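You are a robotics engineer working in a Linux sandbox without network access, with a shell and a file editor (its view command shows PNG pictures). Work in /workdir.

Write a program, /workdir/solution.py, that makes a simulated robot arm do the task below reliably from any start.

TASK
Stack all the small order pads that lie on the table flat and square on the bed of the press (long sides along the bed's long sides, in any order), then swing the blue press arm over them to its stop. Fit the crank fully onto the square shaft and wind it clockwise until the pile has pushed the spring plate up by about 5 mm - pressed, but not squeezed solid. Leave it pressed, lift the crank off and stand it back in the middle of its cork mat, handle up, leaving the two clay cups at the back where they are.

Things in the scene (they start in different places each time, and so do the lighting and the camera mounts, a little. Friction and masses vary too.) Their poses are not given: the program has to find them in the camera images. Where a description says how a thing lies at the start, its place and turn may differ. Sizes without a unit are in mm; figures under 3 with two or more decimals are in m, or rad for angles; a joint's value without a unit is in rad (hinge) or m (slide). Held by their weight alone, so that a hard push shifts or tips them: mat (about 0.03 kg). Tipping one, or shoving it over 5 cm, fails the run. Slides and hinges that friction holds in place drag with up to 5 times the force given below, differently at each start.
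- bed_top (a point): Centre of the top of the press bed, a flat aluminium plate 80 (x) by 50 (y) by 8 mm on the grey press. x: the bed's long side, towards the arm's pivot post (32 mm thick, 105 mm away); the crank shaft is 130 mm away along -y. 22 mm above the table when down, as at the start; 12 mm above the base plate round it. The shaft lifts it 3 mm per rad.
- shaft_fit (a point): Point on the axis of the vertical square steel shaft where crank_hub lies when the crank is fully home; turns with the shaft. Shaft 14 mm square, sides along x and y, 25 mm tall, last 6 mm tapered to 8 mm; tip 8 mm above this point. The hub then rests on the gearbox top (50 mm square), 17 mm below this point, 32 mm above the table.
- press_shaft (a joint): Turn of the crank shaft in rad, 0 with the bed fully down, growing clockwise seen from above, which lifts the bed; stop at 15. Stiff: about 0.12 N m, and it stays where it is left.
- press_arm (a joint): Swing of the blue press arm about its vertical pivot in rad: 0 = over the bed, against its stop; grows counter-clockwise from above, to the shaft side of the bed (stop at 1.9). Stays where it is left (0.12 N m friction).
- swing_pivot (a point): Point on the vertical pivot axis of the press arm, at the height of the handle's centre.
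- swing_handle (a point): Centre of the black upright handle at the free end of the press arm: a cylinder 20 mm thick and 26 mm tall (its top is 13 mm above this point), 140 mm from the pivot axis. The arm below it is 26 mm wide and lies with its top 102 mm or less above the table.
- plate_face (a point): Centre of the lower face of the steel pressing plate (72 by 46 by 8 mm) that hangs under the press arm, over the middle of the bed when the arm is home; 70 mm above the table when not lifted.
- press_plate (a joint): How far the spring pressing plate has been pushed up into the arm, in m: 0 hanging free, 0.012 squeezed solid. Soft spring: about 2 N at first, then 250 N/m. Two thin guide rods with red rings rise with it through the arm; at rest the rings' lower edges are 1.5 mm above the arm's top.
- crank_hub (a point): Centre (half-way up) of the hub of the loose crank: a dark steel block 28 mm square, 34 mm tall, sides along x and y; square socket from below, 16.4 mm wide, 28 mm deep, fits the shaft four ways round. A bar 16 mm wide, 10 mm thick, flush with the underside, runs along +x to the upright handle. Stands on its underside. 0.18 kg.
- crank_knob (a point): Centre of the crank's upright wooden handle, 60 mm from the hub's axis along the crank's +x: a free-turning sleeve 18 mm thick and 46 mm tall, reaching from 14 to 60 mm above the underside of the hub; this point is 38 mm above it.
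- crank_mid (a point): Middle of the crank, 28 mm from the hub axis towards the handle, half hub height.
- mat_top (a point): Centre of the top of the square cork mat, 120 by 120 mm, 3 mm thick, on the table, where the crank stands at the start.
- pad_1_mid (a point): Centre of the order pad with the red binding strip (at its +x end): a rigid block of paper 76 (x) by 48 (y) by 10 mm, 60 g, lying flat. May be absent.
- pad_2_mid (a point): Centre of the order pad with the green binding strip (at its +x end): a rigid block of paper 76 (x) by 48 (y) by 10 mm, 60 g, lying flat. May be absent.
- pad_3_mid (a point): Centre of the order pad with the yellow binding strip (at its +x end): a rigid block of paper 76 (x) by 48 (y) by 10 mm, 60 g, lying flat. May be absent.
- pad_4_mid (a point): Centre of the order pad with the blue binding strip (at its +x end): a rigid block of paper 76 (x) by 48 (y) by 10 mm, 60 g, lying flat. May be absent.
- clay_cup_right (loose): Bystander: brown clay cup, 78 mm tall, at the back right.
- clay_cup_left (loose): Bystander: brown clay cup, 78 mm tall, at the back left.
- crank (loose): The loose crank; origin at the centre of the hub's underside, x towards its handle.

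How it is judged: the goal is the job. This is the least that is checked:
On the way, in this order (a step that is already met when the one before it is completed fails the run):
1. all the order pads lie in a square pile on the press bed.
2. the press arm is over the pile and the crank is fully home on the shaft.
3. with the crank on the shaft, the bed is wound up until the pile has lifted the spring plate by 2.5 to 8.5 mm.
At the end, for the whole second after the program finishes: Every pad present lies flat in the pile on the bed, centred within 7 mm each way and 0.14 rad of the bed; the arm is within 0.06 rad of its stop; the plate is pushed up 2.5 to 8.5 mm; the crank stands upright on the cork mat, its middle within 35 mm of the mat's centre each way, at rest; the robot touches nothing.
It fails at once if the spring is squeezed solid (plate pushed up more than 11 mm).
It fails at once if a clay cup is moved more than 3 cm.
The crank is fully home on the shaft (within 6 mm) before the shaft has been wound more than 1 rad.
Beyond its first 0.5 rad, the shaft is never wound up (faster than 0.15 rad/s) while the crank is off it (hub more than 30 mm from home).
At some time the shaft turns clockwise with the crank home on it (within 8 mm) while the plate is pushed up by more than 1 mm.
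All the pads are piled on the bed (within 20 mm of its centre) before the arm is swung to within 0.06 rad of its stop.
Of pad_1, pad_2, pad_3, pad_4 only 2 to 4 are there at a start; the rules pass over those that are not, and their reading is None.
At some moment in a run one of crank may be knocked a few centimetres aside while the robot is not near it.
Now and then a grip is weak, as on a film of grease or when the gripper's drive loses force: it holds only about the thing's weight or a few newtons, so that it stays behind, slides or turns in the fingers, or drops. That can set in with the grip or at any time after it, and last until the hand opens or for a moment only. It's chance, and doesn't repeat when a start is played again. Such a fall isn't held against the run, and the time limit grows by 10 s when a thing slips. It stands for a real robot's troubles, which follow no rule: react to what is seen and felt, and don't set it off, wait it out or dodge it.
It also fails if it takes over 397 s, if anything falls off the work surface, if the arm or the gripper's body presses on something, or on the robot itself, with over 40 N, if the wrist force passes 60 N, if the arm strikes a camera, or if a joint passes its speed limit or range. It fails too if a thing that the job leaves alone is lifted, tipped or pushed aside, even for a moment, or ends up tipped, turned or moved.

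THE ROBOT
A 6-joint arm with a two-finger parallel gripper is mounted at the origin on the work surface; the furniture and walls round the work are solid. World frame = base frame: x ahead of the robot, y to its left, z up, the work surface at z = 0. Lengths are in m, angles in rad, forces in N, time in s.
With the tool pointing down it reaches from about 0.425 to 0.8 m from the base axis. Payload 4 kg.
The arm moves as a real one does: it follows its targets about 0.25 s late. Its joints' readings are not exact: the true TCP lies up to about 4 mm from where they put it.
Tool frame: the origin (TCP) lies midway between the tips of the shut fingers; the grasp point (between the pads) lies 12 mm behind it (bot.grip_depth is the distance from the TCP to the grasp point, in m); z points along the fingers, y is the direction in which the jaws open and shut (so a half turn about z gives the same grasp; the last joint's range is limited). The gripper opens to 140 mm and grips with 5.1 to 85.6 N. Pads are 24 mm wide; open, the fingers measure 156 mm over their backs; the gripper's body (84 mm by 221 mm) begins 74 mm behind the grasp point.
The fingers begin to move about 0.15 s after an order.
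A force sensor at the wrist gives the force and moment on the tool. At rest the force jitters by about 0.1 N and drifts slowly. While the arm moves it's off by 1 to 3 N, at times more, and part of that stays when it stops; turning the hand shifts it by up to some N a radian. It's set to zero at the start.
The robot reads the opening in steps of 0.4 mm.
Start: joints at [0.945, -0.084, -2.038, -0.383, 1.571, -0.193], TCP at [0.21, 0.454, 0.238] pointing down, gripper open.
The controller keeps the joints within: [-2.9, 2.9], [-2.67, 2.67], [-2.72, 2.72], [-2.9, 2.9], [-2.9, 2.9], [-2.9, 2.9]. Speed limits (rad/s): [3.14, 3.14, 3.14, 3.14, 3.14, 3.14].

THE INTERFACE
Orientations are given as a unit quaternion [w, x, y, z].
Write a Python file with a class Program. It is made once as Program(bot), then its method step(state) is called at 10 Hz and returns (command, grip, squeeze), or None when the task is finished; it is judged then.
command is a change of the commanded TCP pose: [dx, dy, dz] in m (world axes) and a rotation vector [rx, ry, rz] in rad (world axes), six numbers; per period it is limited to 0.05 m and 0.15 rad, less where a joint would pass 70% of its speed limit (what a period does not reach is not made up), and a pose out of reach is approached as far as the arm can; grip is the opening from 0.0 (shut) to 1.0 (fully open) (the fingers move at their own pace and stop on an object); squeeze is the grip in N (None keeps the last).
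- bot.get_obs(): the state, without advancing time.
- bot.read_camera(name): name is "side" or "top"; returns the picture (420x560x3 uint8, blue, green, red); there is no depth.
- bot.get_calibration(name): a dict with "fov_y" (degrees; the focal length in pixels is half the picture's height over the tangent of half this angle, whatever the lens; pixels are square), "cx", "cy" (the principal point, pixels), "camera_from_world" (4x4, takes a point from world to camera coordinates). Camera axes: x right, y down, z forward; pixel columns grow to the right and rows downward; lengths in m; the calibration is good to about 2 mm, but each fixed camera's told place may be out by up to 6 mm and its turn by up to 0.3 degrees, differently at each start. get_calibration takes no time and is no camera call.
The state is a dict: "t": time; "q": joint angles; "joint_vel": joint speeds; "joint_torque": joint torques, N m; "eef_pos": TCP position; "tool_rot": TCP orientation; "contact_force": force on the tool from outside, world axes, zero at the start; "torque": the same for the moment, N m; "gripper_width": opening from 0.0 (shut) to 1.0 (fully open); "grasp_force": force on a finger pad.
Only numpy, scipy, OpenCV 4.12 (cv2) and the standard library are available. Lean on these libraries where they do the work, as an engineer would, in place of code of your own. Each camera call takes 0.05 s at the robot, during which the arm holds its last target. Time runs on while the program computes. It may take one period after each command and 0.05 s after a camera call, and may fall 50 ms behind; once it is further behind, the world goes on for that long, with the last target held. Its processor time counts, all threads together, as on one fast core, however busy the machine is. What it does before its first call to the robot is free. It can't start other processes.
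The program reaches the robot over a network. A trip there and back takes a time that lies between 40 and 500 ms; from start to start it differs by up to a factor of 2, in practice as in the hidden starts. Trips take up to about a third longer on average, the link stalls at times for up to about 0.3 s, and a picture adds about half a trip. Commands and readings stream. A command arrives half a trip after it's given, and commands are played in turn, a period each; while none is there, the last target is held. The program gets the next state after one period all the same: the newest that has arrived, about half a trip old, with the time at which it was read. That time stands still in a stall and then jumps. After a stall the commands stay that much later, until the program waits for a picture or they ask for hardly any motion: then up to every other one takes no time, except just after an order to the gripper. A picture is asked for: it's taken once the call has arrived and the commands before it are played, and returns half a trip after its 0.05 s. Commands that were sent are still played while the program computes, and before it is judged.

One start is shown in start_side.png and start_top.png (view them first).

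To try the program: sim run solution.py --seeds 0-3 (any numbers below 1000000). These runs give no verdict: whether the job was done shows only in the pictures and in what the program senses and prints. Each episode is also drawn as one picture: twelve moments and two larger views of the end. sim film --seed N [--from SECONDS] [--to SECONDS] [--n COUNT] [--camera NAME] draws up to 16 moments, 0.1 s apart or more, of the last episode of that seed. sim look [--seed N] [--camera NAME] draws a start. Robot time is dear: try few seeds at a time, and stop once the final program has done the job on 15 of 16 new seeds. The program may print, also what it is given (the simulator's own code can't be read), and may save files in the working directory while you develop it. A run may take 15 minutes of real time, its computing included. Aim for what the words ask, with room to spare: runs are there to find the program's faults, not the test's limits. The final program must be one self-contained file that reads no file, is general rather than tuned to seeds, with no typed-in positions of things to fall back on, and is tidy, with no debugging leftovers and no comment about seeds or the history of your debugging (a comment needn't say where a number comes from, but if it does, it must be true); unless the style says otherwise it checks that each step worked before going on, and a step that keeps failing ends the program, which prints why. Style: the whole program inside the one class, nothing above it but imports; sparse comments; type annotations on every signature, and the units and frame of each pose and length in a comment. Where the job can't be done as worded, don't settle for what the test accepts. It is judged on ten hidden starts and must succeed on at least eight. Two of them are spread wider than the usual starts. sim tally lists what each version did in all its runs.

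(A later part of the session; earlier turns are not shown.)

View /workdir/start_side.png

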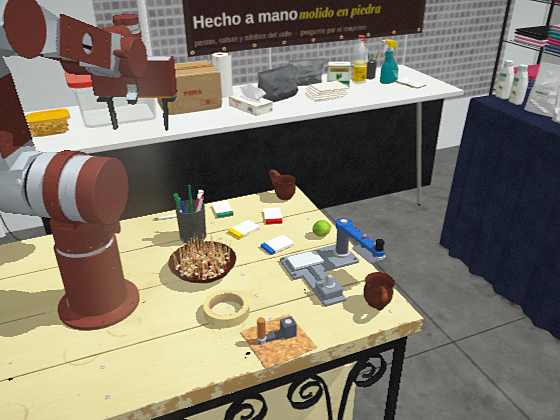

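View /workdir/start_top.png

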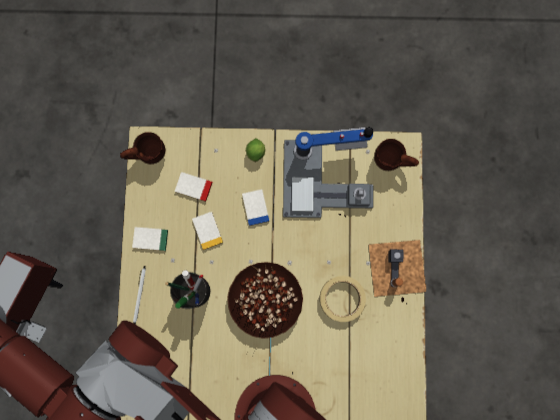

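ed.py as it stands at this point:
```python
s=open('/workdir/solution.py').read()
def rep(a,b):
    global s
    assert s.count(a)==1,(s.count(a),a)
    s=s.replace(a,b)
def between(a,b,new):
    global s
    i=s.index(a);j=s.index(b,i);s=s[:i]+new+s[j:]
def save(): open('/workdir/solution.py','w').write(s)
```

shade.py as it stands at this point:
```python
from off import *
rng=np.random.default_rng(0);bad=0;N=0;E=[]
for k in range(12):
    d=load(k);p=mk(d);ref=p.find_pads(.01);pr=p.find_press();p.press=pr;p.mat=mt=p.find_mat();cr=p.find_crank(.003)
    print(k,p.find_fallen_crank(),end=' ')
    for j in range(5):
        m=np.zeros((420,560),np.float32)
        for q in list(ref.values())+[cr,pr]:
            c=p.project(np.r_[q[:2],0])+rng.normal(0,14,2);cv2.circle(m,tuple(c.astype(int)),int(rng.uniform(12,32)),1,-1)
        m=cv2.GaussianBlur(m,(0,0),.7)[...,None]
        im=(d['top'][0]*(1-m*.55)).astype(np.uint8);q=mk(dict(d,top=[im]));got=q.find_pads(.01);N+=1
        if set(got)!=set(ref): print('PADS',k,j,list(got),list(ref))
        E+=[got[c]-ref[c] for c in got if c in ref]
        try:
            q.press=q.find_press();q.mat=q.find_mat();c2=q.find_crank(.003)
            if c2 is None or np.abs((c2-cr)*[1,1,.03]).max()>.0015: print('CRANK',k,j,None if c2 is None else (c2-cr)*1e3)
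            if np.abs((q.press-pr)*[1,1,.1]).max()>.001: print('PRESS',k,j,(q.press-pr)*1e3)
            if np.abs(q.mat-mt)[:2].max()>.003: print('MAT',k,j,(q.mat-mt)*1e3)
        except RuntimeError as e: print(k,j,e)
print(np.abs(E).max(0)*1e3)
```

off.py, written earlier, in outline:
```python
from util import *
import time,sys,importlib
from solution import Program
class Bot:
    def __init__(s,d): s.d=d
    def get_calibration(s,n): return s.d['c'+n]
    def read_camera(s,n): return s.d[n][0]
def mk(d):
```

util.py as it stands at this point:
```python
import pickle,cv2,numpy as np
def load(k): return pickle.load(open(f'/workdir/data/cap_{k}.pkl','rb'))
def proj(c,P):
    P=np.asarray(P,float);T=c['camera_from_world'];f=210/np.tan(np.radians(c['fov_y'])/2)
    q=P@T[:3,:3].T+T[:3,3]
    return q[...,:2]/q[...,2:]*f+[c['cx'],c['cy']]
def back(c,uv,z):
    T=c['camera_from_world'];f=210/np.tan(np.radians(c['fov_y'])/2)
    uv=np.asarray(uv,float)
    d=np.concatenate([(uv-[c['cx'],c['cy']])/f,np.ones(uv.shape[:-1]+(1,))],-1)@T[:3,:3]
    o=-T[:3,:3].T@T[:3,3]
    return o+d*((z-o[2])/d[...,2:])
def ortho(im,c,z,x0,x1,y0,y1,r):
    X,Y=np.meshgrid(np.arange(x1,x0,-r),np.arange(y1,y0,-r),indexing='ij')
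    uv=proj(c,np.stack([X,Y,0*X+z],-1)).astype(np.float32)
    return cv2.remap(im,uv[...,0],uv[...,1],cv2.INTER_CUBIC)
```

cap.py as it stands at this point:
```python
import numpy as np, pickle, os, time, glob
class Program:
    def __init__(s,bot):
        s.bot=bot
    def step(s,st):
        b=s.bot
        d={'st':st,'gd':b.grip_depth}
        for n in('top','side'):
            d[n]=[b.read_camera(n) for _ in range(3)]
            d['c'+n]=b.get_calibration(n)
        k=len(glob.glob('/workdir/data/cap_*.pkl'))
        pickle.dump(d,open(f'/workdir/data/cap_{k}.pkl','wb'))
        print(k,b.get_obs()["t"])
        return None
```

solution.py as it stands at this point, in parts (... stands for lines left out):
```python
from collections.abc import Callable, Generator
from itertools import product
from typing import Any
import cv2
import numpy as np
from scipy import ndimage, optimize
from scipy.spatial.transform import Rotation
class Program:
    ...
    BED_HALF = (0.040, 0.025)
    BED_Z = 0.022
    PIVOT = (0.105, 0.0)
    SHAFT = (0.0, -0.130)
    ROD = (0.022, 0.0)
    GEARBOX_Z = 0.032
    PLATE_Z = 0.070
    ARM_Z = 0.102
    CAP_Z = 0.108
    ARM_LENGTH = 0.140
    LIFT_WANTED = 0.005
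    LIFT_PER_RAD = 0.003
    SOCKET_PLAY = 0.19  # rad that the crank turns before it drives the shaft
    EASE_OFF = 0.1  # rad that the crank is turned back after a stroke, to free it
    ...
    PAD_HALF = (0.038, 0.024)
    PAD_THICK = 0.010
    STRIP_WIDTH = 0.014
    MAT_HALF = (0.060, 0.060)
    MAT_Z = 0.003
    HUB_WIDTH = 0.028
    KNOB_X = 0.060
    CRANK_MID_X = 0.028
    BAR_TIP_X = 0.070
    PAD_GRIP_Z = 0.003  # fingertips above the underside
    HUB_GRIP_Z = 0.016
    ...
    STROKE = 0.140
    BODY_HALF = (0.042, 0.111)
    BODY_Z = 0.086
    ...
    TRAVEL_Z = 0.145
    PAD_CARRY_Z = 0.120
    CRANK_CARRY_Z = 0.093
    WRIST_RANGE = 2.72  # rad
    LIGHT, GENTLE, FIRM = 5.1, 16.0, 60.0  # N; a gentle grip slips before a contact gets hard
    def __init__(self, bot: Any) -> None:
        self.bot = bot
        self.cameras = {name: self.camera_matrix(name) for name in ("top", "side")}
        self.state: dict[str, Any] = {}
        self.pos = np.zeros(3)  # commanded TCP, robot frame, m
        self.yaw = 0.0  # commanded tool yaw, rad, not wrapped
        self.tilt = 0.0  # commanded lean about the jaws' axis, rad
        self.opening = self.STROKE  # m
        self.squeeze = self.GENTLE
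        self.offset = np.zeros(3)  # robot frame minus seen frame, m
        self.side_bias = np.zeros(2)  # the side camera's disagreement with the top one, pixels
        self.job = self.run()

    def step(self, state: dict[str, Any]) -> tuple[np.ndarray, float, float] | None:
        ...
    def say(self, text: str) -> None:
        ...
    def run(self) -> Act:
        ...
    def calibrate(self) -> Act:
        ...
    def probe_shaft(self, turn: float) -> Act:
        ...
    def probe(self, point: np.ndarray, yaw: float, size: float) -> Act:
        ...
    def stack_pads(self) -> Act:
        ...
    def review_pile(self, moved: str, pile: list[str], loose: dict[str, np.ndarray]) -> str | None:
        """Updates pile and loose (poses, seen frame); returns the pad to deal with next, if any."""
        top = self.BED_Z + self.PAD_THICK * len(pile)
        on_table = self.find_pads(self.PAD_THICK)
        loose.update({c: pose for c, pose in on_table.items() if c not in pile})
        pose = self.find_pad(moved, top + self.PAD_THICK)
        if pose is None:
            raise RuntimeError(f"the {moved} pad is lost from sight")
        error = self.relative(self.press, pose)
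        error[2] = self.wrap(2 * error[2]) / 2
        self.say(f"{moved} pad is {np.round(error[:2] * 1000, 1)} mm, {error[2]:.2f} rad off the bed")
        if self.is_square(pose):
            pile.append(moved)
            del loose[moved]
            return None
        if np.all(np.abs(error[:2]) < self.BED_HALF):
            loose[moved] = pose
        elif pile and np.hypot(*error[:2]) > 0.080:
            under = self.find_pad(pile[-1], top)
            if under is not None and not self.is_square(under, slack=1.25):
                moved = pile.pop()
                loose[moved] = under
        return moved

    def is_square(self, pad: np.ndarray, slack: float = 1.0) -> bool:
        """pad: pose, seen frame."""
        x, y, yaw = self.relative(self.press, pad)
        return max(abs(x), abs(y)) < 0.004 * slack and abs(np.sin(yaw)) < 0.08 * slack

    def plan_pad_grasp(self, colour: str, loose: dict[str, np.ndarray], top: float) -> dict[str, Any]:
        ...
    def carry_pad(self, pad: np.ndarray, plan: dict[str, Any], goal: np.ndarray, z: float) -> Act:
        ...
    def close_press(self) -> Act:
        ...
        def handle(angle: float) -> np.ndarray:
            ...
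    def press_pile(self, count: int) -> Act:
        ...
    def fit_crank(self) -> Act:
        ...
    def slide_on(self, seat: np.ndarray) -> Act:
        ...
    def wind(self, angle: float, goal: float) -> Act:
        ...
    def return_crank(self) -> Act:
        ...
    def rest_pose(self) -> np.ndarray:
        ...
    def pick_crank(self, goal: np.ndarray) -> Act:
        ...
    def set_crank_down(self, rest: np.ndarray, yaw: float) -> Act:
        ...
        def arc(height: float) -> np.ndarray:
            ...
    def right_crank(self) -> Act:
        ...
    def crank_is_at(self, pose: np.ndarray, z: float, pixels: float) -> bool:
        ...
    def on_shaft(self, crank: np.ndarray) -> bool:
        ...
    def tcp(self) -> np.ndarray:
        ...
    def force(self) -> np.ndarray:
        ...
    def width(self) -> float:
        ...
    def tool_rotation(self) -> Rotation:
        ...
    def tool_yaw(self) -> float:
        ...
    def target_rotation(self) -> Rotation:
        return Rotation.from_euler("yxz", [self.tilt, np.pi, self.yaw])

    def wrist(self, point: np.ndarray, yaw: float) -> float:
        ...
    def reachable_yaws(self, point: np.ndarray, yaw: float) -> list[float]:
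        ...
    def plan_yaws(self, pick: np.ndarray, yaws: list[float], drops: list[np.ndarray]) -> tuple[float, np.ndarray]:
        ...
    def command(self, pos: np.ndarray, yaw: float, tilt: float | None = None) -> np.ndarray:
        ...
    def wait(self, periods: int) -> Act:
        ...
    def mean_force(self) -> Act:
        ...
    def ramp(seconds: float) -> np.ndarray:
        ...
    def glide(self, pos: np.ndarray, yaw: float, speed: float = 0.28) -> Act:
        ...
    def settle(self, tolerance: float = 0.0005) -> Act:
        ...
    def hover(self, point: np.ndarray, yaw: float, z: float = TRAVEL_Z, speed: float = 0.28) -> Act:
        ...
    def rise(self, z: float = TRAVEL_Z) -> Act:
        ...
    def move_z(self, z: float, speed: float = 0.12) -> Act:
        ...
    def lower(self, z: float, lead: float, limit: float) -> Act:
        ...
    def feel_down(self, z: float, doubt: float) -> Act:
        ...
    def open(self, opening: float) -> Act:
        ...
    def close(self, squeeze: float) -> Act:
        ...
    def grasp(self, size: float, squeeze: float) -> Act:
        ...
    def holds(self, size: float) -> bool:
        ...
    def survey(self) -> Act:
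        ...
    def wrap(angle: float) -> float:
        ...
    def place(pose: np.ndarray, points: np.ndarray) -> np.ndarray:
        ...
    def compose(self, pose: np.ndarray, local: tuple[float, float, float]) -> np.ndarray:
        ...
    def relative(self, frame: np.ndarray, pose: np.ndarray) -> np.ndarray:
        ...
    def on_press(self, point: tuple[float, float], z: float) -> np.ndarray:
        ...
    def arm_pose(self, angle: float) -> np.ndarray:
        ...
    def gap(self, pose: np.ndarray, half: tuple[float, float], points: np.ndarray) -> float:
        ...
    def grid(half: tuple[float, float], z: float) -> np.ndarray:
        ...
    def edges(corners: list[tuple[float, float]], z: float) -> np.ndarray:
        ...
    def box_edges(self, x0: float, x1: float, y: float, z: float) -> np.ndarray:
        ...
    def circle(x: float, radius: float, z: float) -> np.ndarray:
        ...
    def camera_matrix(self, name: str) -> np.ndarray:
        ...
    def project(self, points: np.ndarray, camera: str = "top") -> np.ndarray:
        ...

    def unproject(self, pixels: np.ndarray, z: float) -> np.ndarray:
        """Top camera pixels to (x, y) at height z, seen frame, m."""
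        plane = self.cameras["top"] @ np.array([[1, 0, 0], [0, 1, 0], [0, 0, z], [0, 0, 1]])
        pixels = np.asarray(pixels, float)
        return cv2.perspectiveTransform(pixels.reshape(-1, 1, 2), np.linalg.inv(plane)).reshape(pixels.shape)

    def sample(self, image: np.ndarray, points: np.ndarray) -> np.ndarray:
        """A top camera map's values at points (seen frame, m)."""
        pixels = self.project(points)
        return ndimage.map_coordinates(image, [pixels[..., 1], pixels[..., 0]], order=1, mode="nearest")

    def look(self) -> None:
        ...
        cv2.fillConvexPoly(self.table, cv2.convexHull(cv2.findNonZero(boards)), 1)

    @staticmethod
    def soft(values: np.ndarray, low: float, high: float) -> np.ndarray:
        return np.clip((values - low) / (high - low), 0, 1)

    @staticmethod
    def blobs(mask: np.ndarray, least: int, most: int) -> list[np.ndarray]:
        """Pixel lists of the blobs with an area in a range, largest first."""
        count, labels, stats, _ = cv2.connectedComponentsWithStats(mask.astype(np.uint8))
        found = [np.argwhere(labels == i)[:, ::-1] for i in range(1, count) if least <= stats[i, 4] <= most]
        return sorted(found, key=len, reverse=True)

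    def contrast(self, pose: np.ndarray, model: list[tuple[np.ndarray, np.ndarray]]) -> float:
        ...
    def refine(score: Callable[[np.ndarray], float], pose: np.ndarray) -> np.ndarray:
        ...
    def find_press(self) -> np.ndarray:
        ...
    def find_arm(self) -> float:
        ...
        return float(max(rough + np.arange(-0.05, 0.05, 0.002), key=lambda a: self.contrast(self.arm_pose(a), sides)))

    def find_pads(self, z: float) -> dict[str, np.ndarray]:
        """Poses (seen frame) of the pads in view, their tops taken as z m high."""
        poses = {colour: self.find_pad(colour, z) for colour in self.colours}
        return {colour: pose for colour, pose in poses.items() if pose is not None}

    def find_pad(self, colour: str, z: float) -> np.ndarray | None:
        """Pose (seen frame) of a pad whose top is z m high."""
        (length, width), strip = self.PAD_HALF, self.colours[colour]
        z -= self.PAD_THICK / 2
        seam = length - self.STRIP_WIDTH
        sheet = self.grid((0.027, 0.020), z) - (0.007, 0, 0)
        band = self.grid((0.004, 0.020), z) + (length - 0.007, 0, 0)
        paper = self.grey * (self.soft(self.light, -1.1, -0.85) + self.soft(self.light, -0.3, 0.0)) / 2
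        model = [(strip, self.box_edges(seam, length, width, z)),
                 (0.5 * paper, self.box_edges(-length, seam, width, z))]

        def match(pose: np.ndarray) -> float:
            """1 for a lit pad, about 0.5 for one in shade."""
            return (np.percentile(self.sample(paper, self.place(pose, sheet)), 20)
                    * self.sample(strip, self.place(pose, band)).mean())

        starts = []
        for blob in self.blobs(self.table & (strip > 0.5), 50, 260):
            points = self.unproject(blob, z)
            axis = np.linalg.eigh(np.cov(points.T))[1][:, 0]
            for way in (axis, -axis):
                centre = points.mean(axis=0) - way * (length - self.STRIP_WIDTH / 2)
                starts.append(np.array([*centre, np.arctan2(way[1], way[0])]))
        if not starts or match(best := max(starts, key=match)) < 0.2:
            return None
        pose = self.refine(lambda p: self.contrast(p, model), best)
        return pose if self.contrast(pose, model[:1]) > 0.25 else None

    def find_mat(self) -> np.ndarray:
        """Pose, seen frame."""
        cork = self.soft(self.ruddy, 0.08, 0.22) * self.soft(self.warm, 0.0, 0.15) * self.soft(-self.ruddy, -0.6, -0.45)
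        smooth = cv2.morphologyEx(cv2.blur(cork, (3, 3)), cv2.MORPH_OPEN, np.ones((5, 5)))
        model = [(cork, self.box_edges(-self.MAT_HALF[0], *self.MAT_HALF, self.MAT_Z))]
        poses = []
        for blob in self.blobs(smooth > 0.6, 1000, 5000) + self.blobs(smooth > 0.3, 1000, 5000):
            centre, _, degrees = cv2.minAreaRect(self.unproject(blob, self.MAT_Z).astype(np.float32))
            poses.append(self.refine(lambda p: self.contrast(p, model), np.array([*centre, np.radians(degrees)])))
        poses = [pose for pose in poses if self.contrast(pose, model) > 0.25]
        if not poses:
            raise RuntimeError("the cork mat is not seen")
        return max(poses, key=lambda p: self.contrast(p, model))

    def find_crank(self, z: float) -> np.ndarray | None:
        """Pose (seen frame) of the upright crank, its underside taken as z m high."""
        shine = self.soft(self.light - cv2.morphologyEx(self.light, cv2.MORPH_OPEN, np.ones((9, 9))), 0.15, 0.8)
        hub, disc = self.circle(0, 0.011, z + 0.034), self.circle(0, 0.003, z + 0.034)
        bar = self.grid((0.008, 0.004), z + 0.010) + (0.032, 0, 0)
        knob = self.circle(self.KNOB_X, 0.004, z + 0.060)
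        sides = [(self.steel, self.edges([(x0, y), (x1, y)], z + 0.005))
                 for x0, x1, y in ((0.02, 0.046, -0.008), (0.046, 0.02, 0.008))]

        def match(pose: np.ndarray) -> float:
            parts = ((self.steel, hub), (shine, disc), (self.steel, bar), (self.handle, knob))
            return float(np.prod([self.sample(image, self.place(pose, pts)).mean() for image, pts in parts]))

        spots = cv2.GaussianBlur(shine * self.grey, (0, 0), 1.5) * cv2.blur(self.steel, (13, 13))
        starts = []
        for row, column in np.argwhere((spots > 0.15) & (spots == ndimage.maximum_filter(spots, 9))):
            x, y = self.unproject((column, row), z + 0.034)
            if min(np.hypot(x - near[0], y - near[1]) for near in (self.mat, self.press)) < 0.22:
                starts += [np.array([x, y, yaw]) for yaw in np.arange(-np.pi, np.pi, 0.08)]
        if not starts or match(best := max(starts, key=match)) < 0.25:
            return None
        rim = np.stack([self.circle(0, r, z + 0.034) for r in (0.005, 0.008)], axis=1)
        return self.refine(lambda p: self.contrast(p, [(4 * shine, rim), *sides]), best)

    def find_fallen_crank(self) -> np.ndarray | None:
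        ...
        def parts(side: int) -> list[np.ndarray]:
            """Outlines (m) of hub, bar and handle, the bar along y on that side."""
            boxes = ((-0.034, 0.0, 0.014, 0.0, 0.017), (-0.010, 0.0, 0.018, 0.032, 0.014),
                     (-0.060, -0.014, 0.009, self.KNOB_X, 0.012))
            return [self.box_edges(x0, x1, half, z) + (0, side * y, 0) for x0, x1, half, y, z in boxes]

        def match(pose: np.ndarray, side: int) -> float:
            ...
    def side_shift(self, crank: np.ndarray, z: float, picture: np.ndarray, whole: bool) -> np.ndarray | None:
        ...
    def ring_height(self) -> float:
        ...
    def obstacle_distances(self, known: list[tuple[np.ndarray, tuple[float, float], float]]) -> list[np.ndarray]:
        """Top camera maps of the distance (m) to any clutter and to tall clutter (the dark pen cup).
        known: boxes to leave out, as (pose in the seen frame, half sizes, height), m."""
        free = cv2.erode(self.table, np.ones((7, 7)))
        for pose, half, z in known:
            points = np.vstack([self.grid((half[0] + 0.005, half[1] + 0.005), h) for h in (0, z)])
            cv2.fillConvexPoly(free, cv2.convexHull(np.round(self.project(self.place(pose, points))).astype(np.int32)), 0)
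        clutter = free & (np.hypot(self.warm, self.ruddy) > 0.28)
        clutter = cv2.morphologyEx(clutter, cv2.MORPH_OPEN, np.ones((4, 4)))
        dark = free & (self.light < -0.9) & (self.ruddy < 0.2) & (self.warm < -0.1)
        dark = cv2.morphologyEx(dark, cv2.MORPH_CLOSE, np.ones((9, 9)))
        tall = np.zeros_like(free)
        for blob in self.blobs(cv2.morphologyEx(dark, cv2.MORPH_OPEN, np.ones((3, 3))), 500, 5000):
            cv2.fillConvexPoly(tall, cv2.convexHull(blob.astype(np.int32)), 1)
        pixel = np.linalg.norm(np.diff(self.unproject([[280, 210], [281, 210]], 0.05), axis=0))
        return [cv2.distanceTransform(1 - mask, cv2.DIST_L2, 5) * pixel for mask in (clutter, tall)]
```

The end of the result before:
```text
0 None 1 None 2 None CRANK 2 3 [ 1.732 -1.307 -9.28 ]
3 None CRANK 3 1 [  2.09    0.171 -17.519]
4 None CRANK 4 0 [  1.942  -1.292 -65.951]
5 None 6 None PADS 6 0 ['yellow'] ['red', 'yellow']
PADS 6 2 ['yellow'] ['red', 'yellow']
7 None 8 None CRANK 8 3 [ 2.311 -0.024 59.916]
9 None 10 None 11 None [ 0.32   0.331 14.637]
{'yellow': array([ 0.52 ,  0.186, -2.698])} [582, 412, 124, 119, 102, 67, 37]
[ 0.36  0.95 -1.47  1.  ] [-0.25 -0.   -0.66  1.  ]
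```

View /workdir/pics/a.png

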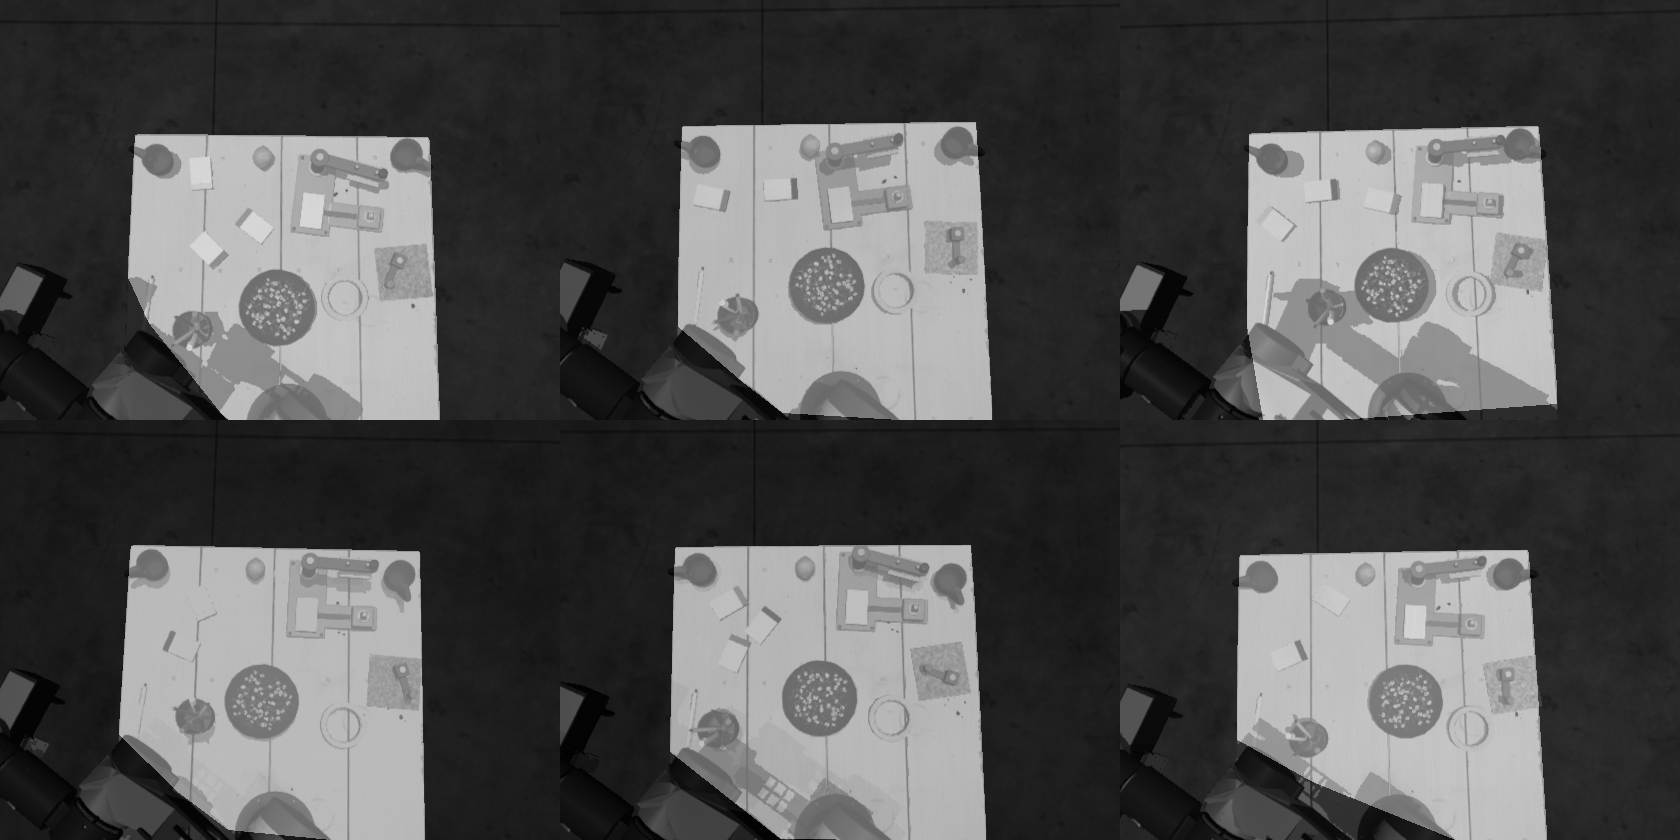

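```bash
cd /workdir; python3 - <<'E'
from ed import *
rep('''        if not starts or match(best := max(starts, key=match)) < 0.2:
            return None
        pose = self.refine(lambda p: self.contrast(p, model), best)
        return pose if self.contrast(pose, model[:1]) > 0.25 else None''','''        poses = [self.refine(lambda p: self.contrast(p, model), start) for start in starts if match(start) > 0.2]
        return max((pose for pose in poses if self.contrast(pose, model[:1]) > 0.35), key=match, default=None)''')
save()
E
python3 shade.py; python3 - <<'E'
from off import *
import glob,solution
src=open('solution.py').read().replace("        return max((pose for pose in poses if","        self.dbg+=[(colour,round(float(match(q)),2),round(self.contrast(q,model[:1]),2)) for q in poses]\n        return max((pose for pose in poses if")
ns={};exec(src,ns);out=[]
for f in glob.glob('data/cap_*.pkl')+glob.glob('data/run_*.pkl'):
    d=pickle.load(open(f,'rb'))
    for im in ([d['top'][0]] if 'top' in d else [q[2] for q in d['pics'] if q[1]=='top'][:3]):
        p=ns['Program'](Bot(dict(d,top=[im],side=[im])));p.look();p.dbg=[];p.find_pads(.01);out+=p.dbg
print(sorted(out,key=lambda v:v[2])[:25]);print(sorted(out,key=lambda v:v[1])[:25])
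E
cat > fault.txt <<'E'


_Base2 = Program
class Program(_Base2):
    """dev only: injected faults"""
    def __init__(s,bot):
        super().__init__(bot);s._mode=MODES[s._name];s._n={}
    def _once(s,k):
        s._n[k]=s._n.get(k,0)+1;return s._n[k]
    def hover(s,point,yaw,z=_Base.TRAVEL_Z,speed=.28):
        n=s._once('carry') if z==s.PAD_CARRY_Z else 0
        drop=s._mode.get('pad',{}).get(n)
        if drop is None:
            yield from super().hover(point,yaw,z,speed);return
        q=s.compose(s.press,drop);yield from super().hover(q,yaw+drop[2],z,speed)
        yield from s.open(s.width+.004);s.opening=0;yield from s.wait(10);print('DROPPED')
        yield from super().hover(point,yaw,z,speed)
    def fit_crank(s):
        side=s._mode.get('lay')
        if side:
            rest=s.rest_pose();goal=np.r_[s.mat[:2]+[.02*-np.cos(s._mode['dir']),0],s._mode['dir']]
            yaw=yield from s.pick_crank(goal)
            yield from s.hover(goal,yaw,s.CRANK_CARRY_Z,.12)
            r=Rotation.from_rotvec(np.array([np.cos(goal[2]),np.sin(goal[2]),0])*side*.9/25)
            for i in range(25): yield np.r_[0,0,0,r.as_rotvec()]
            yield from s.wait(10);yield from s.open(.07);yield from s.wait(8)
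            for i in range(25): yield np.r_[0,0,0,-r.as_rotvec()]
            yield from s.survey();print('LAID')
        return (yield from super().fit_crank())
    def run(s):
        s.pos, s.yaw = s.tcp.copy(), s.tool_yaw()
        yield from super().run()
E
cat > gof.sh <<'E'
cat solution.py tail.txt fault.txt > devf.py; echo "MODES=$2" >> devf.py; sim run devf.py --seeds $1
E
python3 - <<'E'
from util import *
for k in range(12): print(k,'%04d'%(int(abs(load(k)['ctop']['camera_from_world'][0,3])*1e7)%10000),end='; ')
E
```

```text
0 None 1 None 2 None CRANK 2 3 [ 1.732 -1.307 -9.28 ]
3 None CRANK 3 1 [  2.09    0.171 -17.519]
4 None CRANK 4 0 [  1.942  -1.292 -65.951]
5 None 6 None 7 None 8 None CRANK 8 3 [ 2.311 -0.024 59.916]
9 None 10 None 11 None [ 0.32   0.331 14.637]
[('green', 0.95, 0.53), ('yellow', 0.87, 0.56), ('yellow', 0.53, 0.58), ('yellow', 0.97, 0.6), ('green', 0.96, 0.6), ('green', 0.96, 0.6), ('green', 0.96, 0.6), ('green', 0.96, 0.6), ('blue', 0.98, 0.62), ('blue', 0.98, 0.62), ('green', 0.75, 0.62), ('green', 0.75, 0.63), ('blue', 0.99, 0.63), ('yellow', 0.68, 0.63), ('green', 0.75, 0.63), ('blue', 0.99, 0.63), ('red', 0.8, 0.64), ('red', 0.8, 0.64), ('green', 0.6, 0.64), ('green', 0.77, 0.64), ('green', 0.98, 0.65), ('red', 0.73, 0.66), ('blue', 0.98, 0.66), ('yellow', 0.95, 0.67), ('red', 0.81, 0.67)]
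[('yellow', 0.53, 0.67), ('yellow', 0.53, 0.58), ('green', 0.6, 0.64), ('red', 0.62, 0.68), ('yellow', 0.68, 0.63), ('red', 0.69, 0.74), ('red', 0.73, 0.66), ('yellow', 0.74, 0.82), ('green', 0.75, 0.63), ('green', 0.75, 0.63), ('green', 0.75, 0.62), ('yellow', 0.77, 0.77), ('blue', 0.77, 0.76), ('yellow', 0.77, 0.77), ('blue', 0.77, 0.76), ('yellow', 0.77, 0.79), ('blue', 0.77, 0.76), ('green', 0.77, 0.64), ('blue', 0.77, 0.76), ('red', 0.8, 0.64), ('red', 0.8, 0.64), ('red', 0.81, 0.67), ('yellow', 0.81, 0.67), ('yellow', 0.82, 0.72), ('yellow', 0.82, 0.72)]
0 1868; 1 6235; 2 3838; 3 9587; 4 7247; 5 9850; 6 0291; 7 4827; 8 0133; 9 1142; 10 7699; 11 7342;
```

```bash
cd /workdir; time sh gof.sh 6,8,10,7 "{'0291':dict(pad={1:(0,.06,.4)},lay=1,dir=3.14),'0133':dict(pad={2:(.015,.012,.4)},lay=-1,dir=3.14),'7699':dict(pad={2:(0,.034,.2)},lay=1,dir=-2.0),'4827':dict(pad={1:(-.02,.24,.5),3:(-.05,0.005,0.)})}"
```

```text
seed 6: stopped at 169.05 s: the arm or the gripper's body pressed on something with over 40 N (169.05 s, 0.25 s of it while the program computed)
  peaks (forces smoothed over 0.04 s; joint_speed as a share of its limit): {'wrist_N': 45.36, 'joint_speed': 0.45}
  printed:
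    log 0291
    [ 29.2 s] camera to robot offset [-3.3  2.2 -2.3] mm
    DROPPED
    [ 41.0 s] the pad slipped out
    [ 45.0 s] yellow pad is [-4.4 74. ] mm, 0.32 rad off the bed
    [ 70.4 s] yellow pad is [ 0.1 -0.2] mm, 0.02 rad off the bed
    [ 87.3 s] red pad is [-2.2 -0.4] mm, 0.05 rad off the bed
    [ 87.3 s] press arm at 1.536 rad
    [103.4 s] press arm at -0.012 rad
    LAID
    [134.4 s] the crank lies on its side
seed 8: ran (71.38 s, 0.21 s of it while the program computed)
  peaks (forces smoothed over 0.04 s; joint_speed as a share of its limit): {'wrist_N': 20.29, 'joint_speed': 0.58}
  printed:
    log 0133
    [ 31.9 s] camera to robot offset [-1.5  2.  -2.1] mm
    [ 49.4 s] yellow pad is [-2.2  0.7] mm, -0.00 rad off the bed
    DROPPED
    [ 64.6 s] the pad slipped out
    [ 68.6 s] giving up: the red pad is lost from sight
seed 10: ran (73.07 s, 0.18 s of it while the program computed)
  peaks (forces smoothed over 0.04 s; joint_speed as a share of its limit): {'wrist_N': 19.25, 'joint_speed': 0.61}
  printed:
    log 7699
    [ 33.7 s] camera to robot offset [-2.4 -2.5 -2.2] mm
    [ 51.5 s] yellow pad is [-2.4  0.5] mm, 0.00 rad off the bed
    DROPPED
    [ 65.8 s] the pad slipped out
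    [ 70.1 s] giving up: the red pad is lost from sight
seed 7: ran (102.85 s, 0.33 s of it while the program computed)
  peaks (forces smoothed over 0.04 s; joint_speed as a share of its limit): {'wrist_N': 19.46, 'joint_speed': 0.43}
  printed:
    log 4827
    [ 33.5 s] camera to robot offset [-3.8 -0.6 -2.3] mm
    DROPPED
    [ 47.5 s] the pad slipped out
    [ 51.8 s] blue pad is [-21.1 241.5] mm, 0.51 rad off the bed
    [ 81.3 s] blue pad is [-2.7  0.5] mm, 0.01 rad off the bed
    DROPPED
    [ 95.3 s] the pad slipped out
    [ 99.8 s] giving up: the red pad is lost from sight
seed 6 drawn, picture: /workdir/pics/film_23_6.png
seed 7 drawn, picture: /workdir/pics/film_23_7.png
seed 8 drawn, picture: /workdir/pics/film_23_8.png
seed 10 drawn, picture: /workdir/pics/film_23_10.png
4 run

real	3m41.759s
user	0m0.043s
sys	0m0.010s
```

```bash
cd /workdir; sim film --seed 6 --from 146 --to 169 --n 12; python3 - <<'E'
from util import *
rows=[]
for n in('0133','7699','4827'):
    d=pickle.load(open(f'data/run_{n}.pkl','rb'));pr=d['press']
    rows.append(np.vstack([cv2.resize(cv2.getRectSubPix(d['pics'][i][2],(120,120),tuple(np.round(proj(d[c],[*pr[:2],.02]))+.5)),(480,480),interpolation=cv2.INTER_CUBIC) for i,c in((-2,'ctop'),(-1,'cside'))]))
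cv2.imwrite('pics/a.png',np.hstack(rows))
E
ls -t pics | head -3
```

View /workdir/pics/a.png

```text
picture: /workdir/pics/part_0_6.png
a.png
part_0_6.png
film_23_10.png
```

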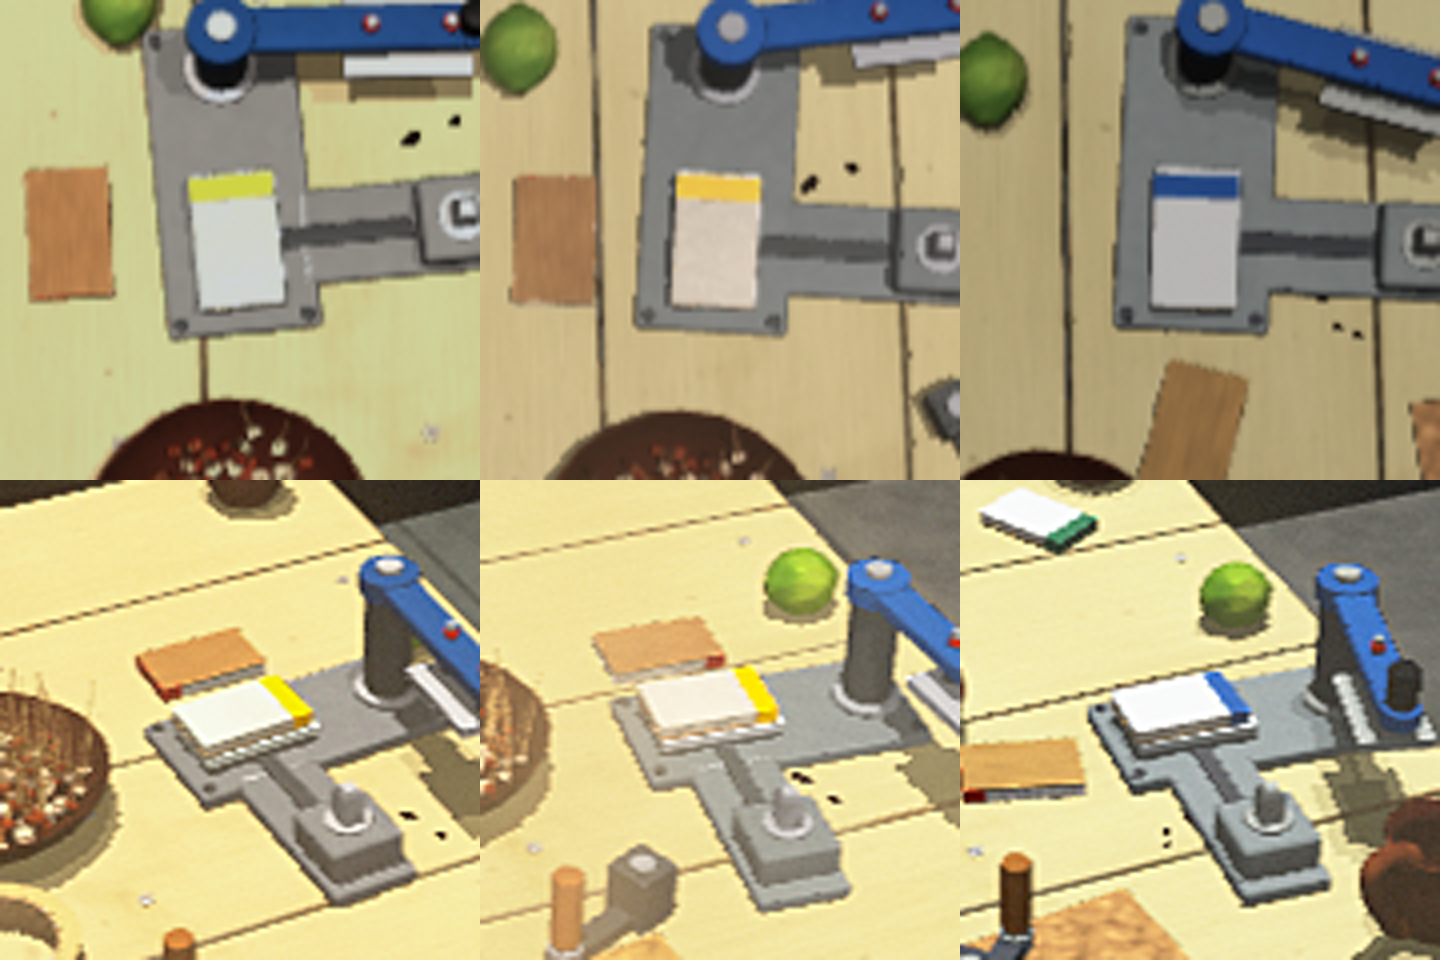

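View /workdir/pics/part_0_6.png

View /workdir/pics/film_23_6.png

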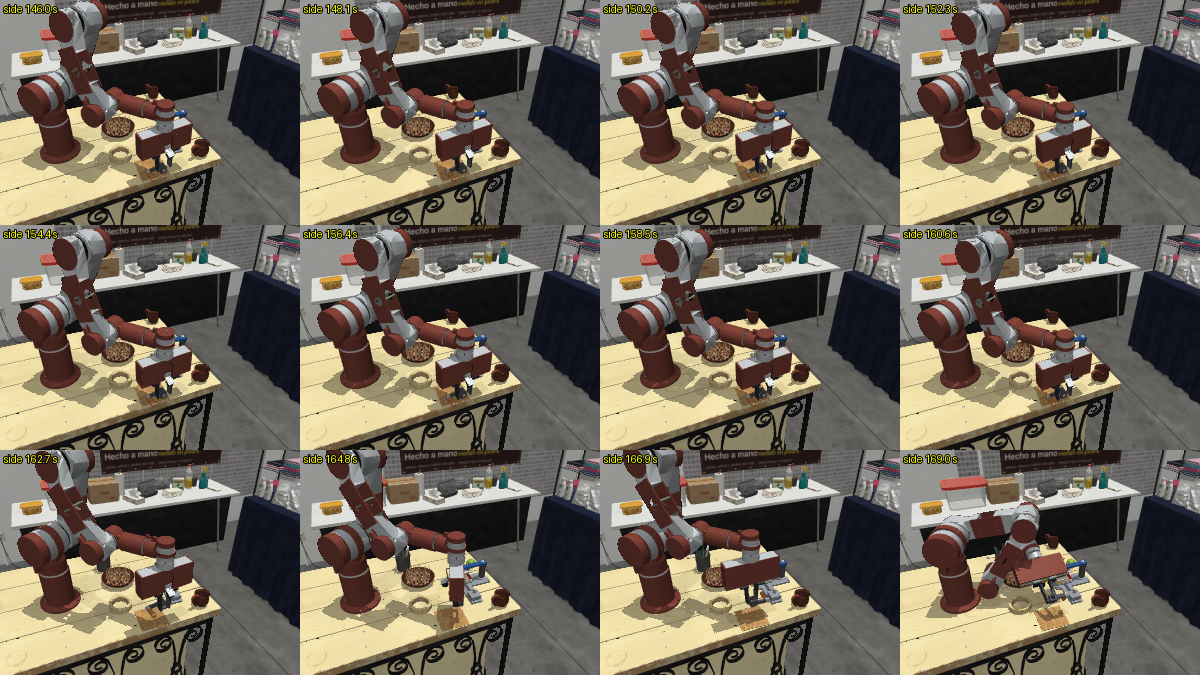

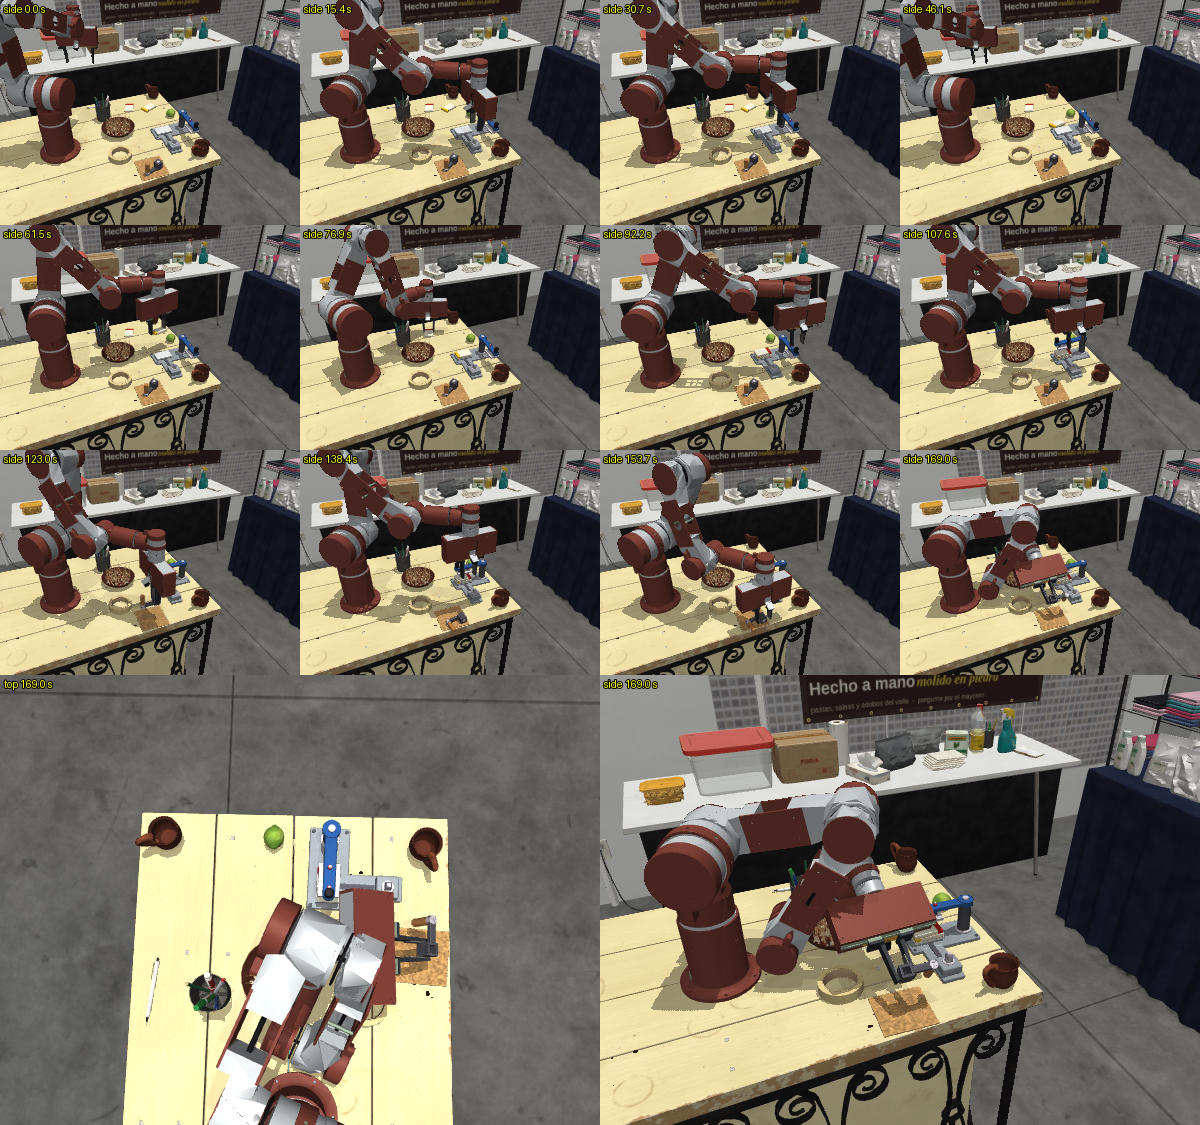

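```bash
cd /workdir; python3 - <<'E'
from ed import *
rep('[self.tilt, np.pi, self.yaw]','[-self.tilt, np.pi, self.yaw]')
rep("# commanded lean about the jaws' axis, rad","# commanded lean of the body towards the tool's +x, rad")
between("        cork = self.soft(self.ruddy, 0.08","    def find_crank(",'''        pose = self.find_brown(self.MAT_HALF, self.MAT_Z)
        if pose is None:
            raise RuntimeError("the cork mat is not seen")
        return pose

    def find_brown(self, half: tuple[float, float], z: float) -> np.ndarray | None:
        """Pose (seen frame) of a cork or cardboard rectangle with half sizes half, z m high."""
        brown = (self.soft(self.ruddy, 0.08, 0.22) * self.soft(self.warm, 0.0, 0.15)
                 * self.soft(-self.ruddy, -0.65, -0.5))
        smooth = cv2.morphologyEx(cv2.blur(brown, (3, 3)), cv2.MORPH_OPEN, np.ones((5, 5)))
        area = 4 * half[0] * half[1] / self.pixel_size(z) ** 2
        model = [(brown, self.box_edges(-half[0], *half, z))]
        poses = []
        for level in (0.6, 0.3):
            for blob in self.blobs(smooth > level, 0.4 * area, 1.6 * area):
                centre, sides, degrees = cv2.minAreaRect(self.unproject(blob, z).astype(np.float32))
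                yaw = np.radians(degrees + 90 * (sides[1] > sides[0]))
                poses.append(self.refine(lambda p: self.contrast(p, model), np.array([*centre, yaw])))
        return max((pose for pose in poses if self.contrast(pose, model) > 0.25),
                   key=lambda pose: self.contrast(pose, model), default=None)

''')
rep('''        pixel = np.linalg.norm(np.diff(self.unproject([[280, 210], [281, 210]], 0.05), axis=0))
        return [cv2.distanceTransform(1 - mask, cv2.DIST_L2, 5) * pixel for''','''        return [cv2.distanceTransform(1 - mask, cv2.DIST_L2, 5) * self.pixel_size(0.05) for''')
rep('''    def sample(self''','''    def pixel_size(self, z: float) -> float:
        """Of the top camera at height z, m."""
        return float(np.linalg.norm(np.diff(self.unproject([[280, 210], [281, 210]], z), axis=0)))

    def sample(self''')
rep("least: int, most: int","least: float, most: float")
between("        on_table = self.find_pads","    def is_square",'''        loose.update({c: pose for c, pose in self.find_pads(self.PAD_THICK).items() if c not in pile})
        pose = self.find_either_side(moved, top + self.PAD_THICK)
        if pose is None:
            raise RuntimeError(f"the {moved} pad is lost from sight")
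        x, y, yaw = self.relative(self.press, pose)
        self.say(f"{moved} pad is ({x * 1000:.1f}, {y * 1000:.1f}) mm, {self.wrap(2 * yaw) / 2:.2f} rad off the bed")
        if self.is_square(pose):
            pile.append(moved)
            del loose[moved]
            return None
        if self.gap(self.press, self.BED_HALF, pose[None]) > 0:
            lower = self.find_either_side(moved, self.PAD_THICK)
            pose = pose if lower is None else lower
        loose[moved] = pose
        if pile and np.hypot(x, y) > 0.080:
            under = self.find_pad(pile[-1], top)
            if under is not None and not self.is_square(under, slack=1.25):
                moved = pile.pop()
                loose[moved] = under
        return moved

''')
rep('''    def find_pad(self''','''    def find_either_side(self, colour: str, z: float) -> np.ndarray | None:
        """As find_pad, for a pad that may have fallen over onto its face."""
        pose = self.find_pad(colour, z)
        return self.find_brown(self.PAD_HALF, z) if pose is None else pose

    def find_pad(self''')
rep("                     (-0.060, -0.014, 0.009","                     (-0.060, -0.014, 0.009")
save()
E
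python3 shade.py; python3 - <<'E'
from off import *
for n in('0133','7699','4827','1868','9587'):
    d=pickle.load(open(f'data/run_{n}.pkl','rb'));im=d['pics'][-2][2];p=mk(dict(d,top=[im],side=[im]));print(p.find_brown(p.PAD_HALF,.01),p.find_mat())
print([mk(load(k)).find_brown((.038,.024),.01) for k in range(12)])
E
time sh gof.sh 6,8,10,7 "{'0291':dict(lay=1,dir=3.14),'0133':dict(pad={2:(.015,.012,.4)},lay=-1,dir=3.14),'7699':dict(pad={2:(0.008,.004,.1)},lay=1,dir=-2.0),'4827':dict(pad={2:(-.05,0.005,0.)})}"
```

```text
0 None 1 None 2 None CRANK 2 3 [ 1.732 -1.307 -9.28 ]
3 None CRANK 3 1 [  2.09    0.171 -17.519]
4 None CRANK 4 0 [  1.942  -1.292 -65.951]
5 None 6 None 7 None 8 None CRANK 8 3 [ 2.311 -0.024 59.916]
9 None 10 None 11 None [ 0.32   0.331 14.637]
[0.464 0.09  3.166] [ 0.338 -0.274  3.084]
[0.487 0.044 3.095] [ 0.33  -0.274  1.705]
None [ 0.362 -0.247  1.7  ]
None [ 0.34  -0.263  1.661]
None [ 0.321 -0.278  1.436]
[None, None, None, None, None, None, None, None, None, None, None, None]
seed 6: ran (264.81 s, 0.88 s of it while the program computed)
  peaks (forces smoothed over 0.04 s; joint_speed as a share of its limit): {'wrist_N': 18.62, 'joint_speed': 0.45}
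  printed:
    log 0291
    [ 29.7 s] camera to robot offset [-3.3  2.2 -2.3] mm
    [ 46.4 s] yellow pad is (-0.2, 0.6) mm, 0.02 rad off the bed
    [ 63.2 s] red pad is (-2.2, -0.4) mm, 0.05 rad off the bed
    [ 63.2 s] press arm at 1.538 rad
    [ 79.0 s] press arm at -0.012 rad
    LAID
    [109.9 s] the crank lies on its side
    [175.9 s] knob [ 1.   -3.25] [ 0.  -3.5]
    [178.5 s] knob [ 0.5 -2.5] [ 0.  -3.5]
    [184.0 s] knob [ 0.75 -8.75] [ 0.  -3.5]
    [191.1 s] knob [ 0.   -2.75] [ 0.  -3.5]
    [191.1 s] crank is home on the shaft
    [234.5 s] plate lifted 4.8 mm by the turns, 4.5 mm by its ring
    [262.4 s] crank is [-2.  2.] mm off the mat's centre
    [262.4 s] done
seed 8: ran (236.03 s, 0.93 s of it while the program computed)
  peaks (forces smoothed over 0.04 s; joint_speed as a share of its limit): {'wrist_N': 20.98, 'joint_speed': 0.58}
  printed:
    log 0133
    [ 31.2 s] camera to robot offset [-1.5  1.9 -2.1] mm
    [ 48.4 s] yellow pad is (-2.2, 0.7) mm, -0.00 rad off the bed
    DROPPED
    [ 63.4 s] the pad slipped out
    [ 67.4 s] red pad is (9.5, 94.9) mm, -0.01 rad off the bed
    [ 85.2 s] red pad is (-0.2, 0.4) mm, 0.02 rad off the bed
    [ 85.2 s] press arm at 1.502 rad
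    [100.9 s] press arm at 0.002 rad
    LAID
    [148.3 s] knob [1.5  1.25] [1.25 1.5 ]
    [151.3 s] knob [1.25 1.75] [1.25 1.5 ]
    [162.1 s] knob [1.75 1.  ] [1.25 1.5 ]
    [162.1 s] crank is home on the shaft
    [204.1 s] plate lifted 5.0 mm by the turns, 4.3 mm by its ring
    [233.2 s] crank is [2. 2.] mm off the mat's centre
    [233.2 s] done
seed 10: stopped at 174.35 s: the arm or the gripper's body pressed on something with over 40 N (174.35 s, 0.28 s of it while the program computed)
  peaks (forces smoothed over 0.04 s; joint_speed as a share of its limit): {'wrist_N': 19.19, 'joint_speed': 0.53}
  printed:
    log 7699
    [ 33.8 s] camera to robot offset [-2.4 -2.5 -2.2] mm
    [ 51.5 s] yellow pad is (-2.4, 0.4) mm, 0.00 rad off the bed
    DROPPED
    [ 65.8 s] the pad slipped out
    [ 70.1 s] red pad is (13.4, 4.1) mm, 0.09 rad off the bed
    [100.0 s] red pad is (-98.5, 288.4) mm, -1.09 rad off the bed
    [119.9 s] red pad is (2.4, 0.4) mm, 0.02 rad off the bed
    [119.9 s] press arm at 1.736 rad
    [137.4 s] press arm at 0.002 rad
seed 7: ran (315.98 s, 0.95 s of it while the program computed)
  peaks (forces smoothed over 0.04 s; joint_speed as a share of its limit): {'wrist_N': 19.28, 'joint_speed': 0.47}
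  printed:
    log 4827
    [ 33.6 s] camera to robot offset [-3.8 -0.6 -2.3] mm
    [ 52.5 s] blue pad is (2.8, 0.6) mm, 0.01 rad off the bed
    DROPPED
    [ 66.6 s] the pad slipped out
    [ 71.0 s] red pad is (-77.6, 4.0) mm, 0.20 rad off the bed
    [100.6 s] red pad is (3.1, 0.5) mm, 0.03 rad off the bed
    [120.6 s] green pad is (4.1, 0.7) mm, 0.02 rad off the bed
    [149.3 s] green pad is (-0.6, 0.6) mm, 0.02 rad off the bed
    [149.3 s] press arm at 1.350 rad
    [166.4 s] press arm at -0.002 rad
    [204.0 s] knob [-2.75 -0.5 ] [0. 0.]
    [206.8 s] knob [-3.25 -0.25] [0. 0.]
    [206.8 s] the crank has slipped in the fingers
    [239.7 s] knob [-3.5  -1.25] [-3.   -0.75]
    [242.5 s] knob [-4.   -0.75] [-3.   -0.75]
    [254.5 s] knob [-3.5 -1. ] [-3.   -0.75]
    [254.5 s] crank is home on the shaft
    [285.1 s] plate lifted 5.1 mm by the turns, 5.3 mm by its ring
    [312.8 s] crank is [-1.  2.] mm off the mat's centre
    [312.8 s] done
seed 6 drawn, picture: /workdir/pics/film_27_6.png
seed 7 drawn, picture: /workdir/pics/film_27_7.png
seed 8 drawn, picture: /workdir/pics/film_27_8.png
seed 10 drawn, picture: /workdir/pics/film_27_10.png
4 run

real	8m59.036s
user	0m0.045s
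sys	0m0.013s
```

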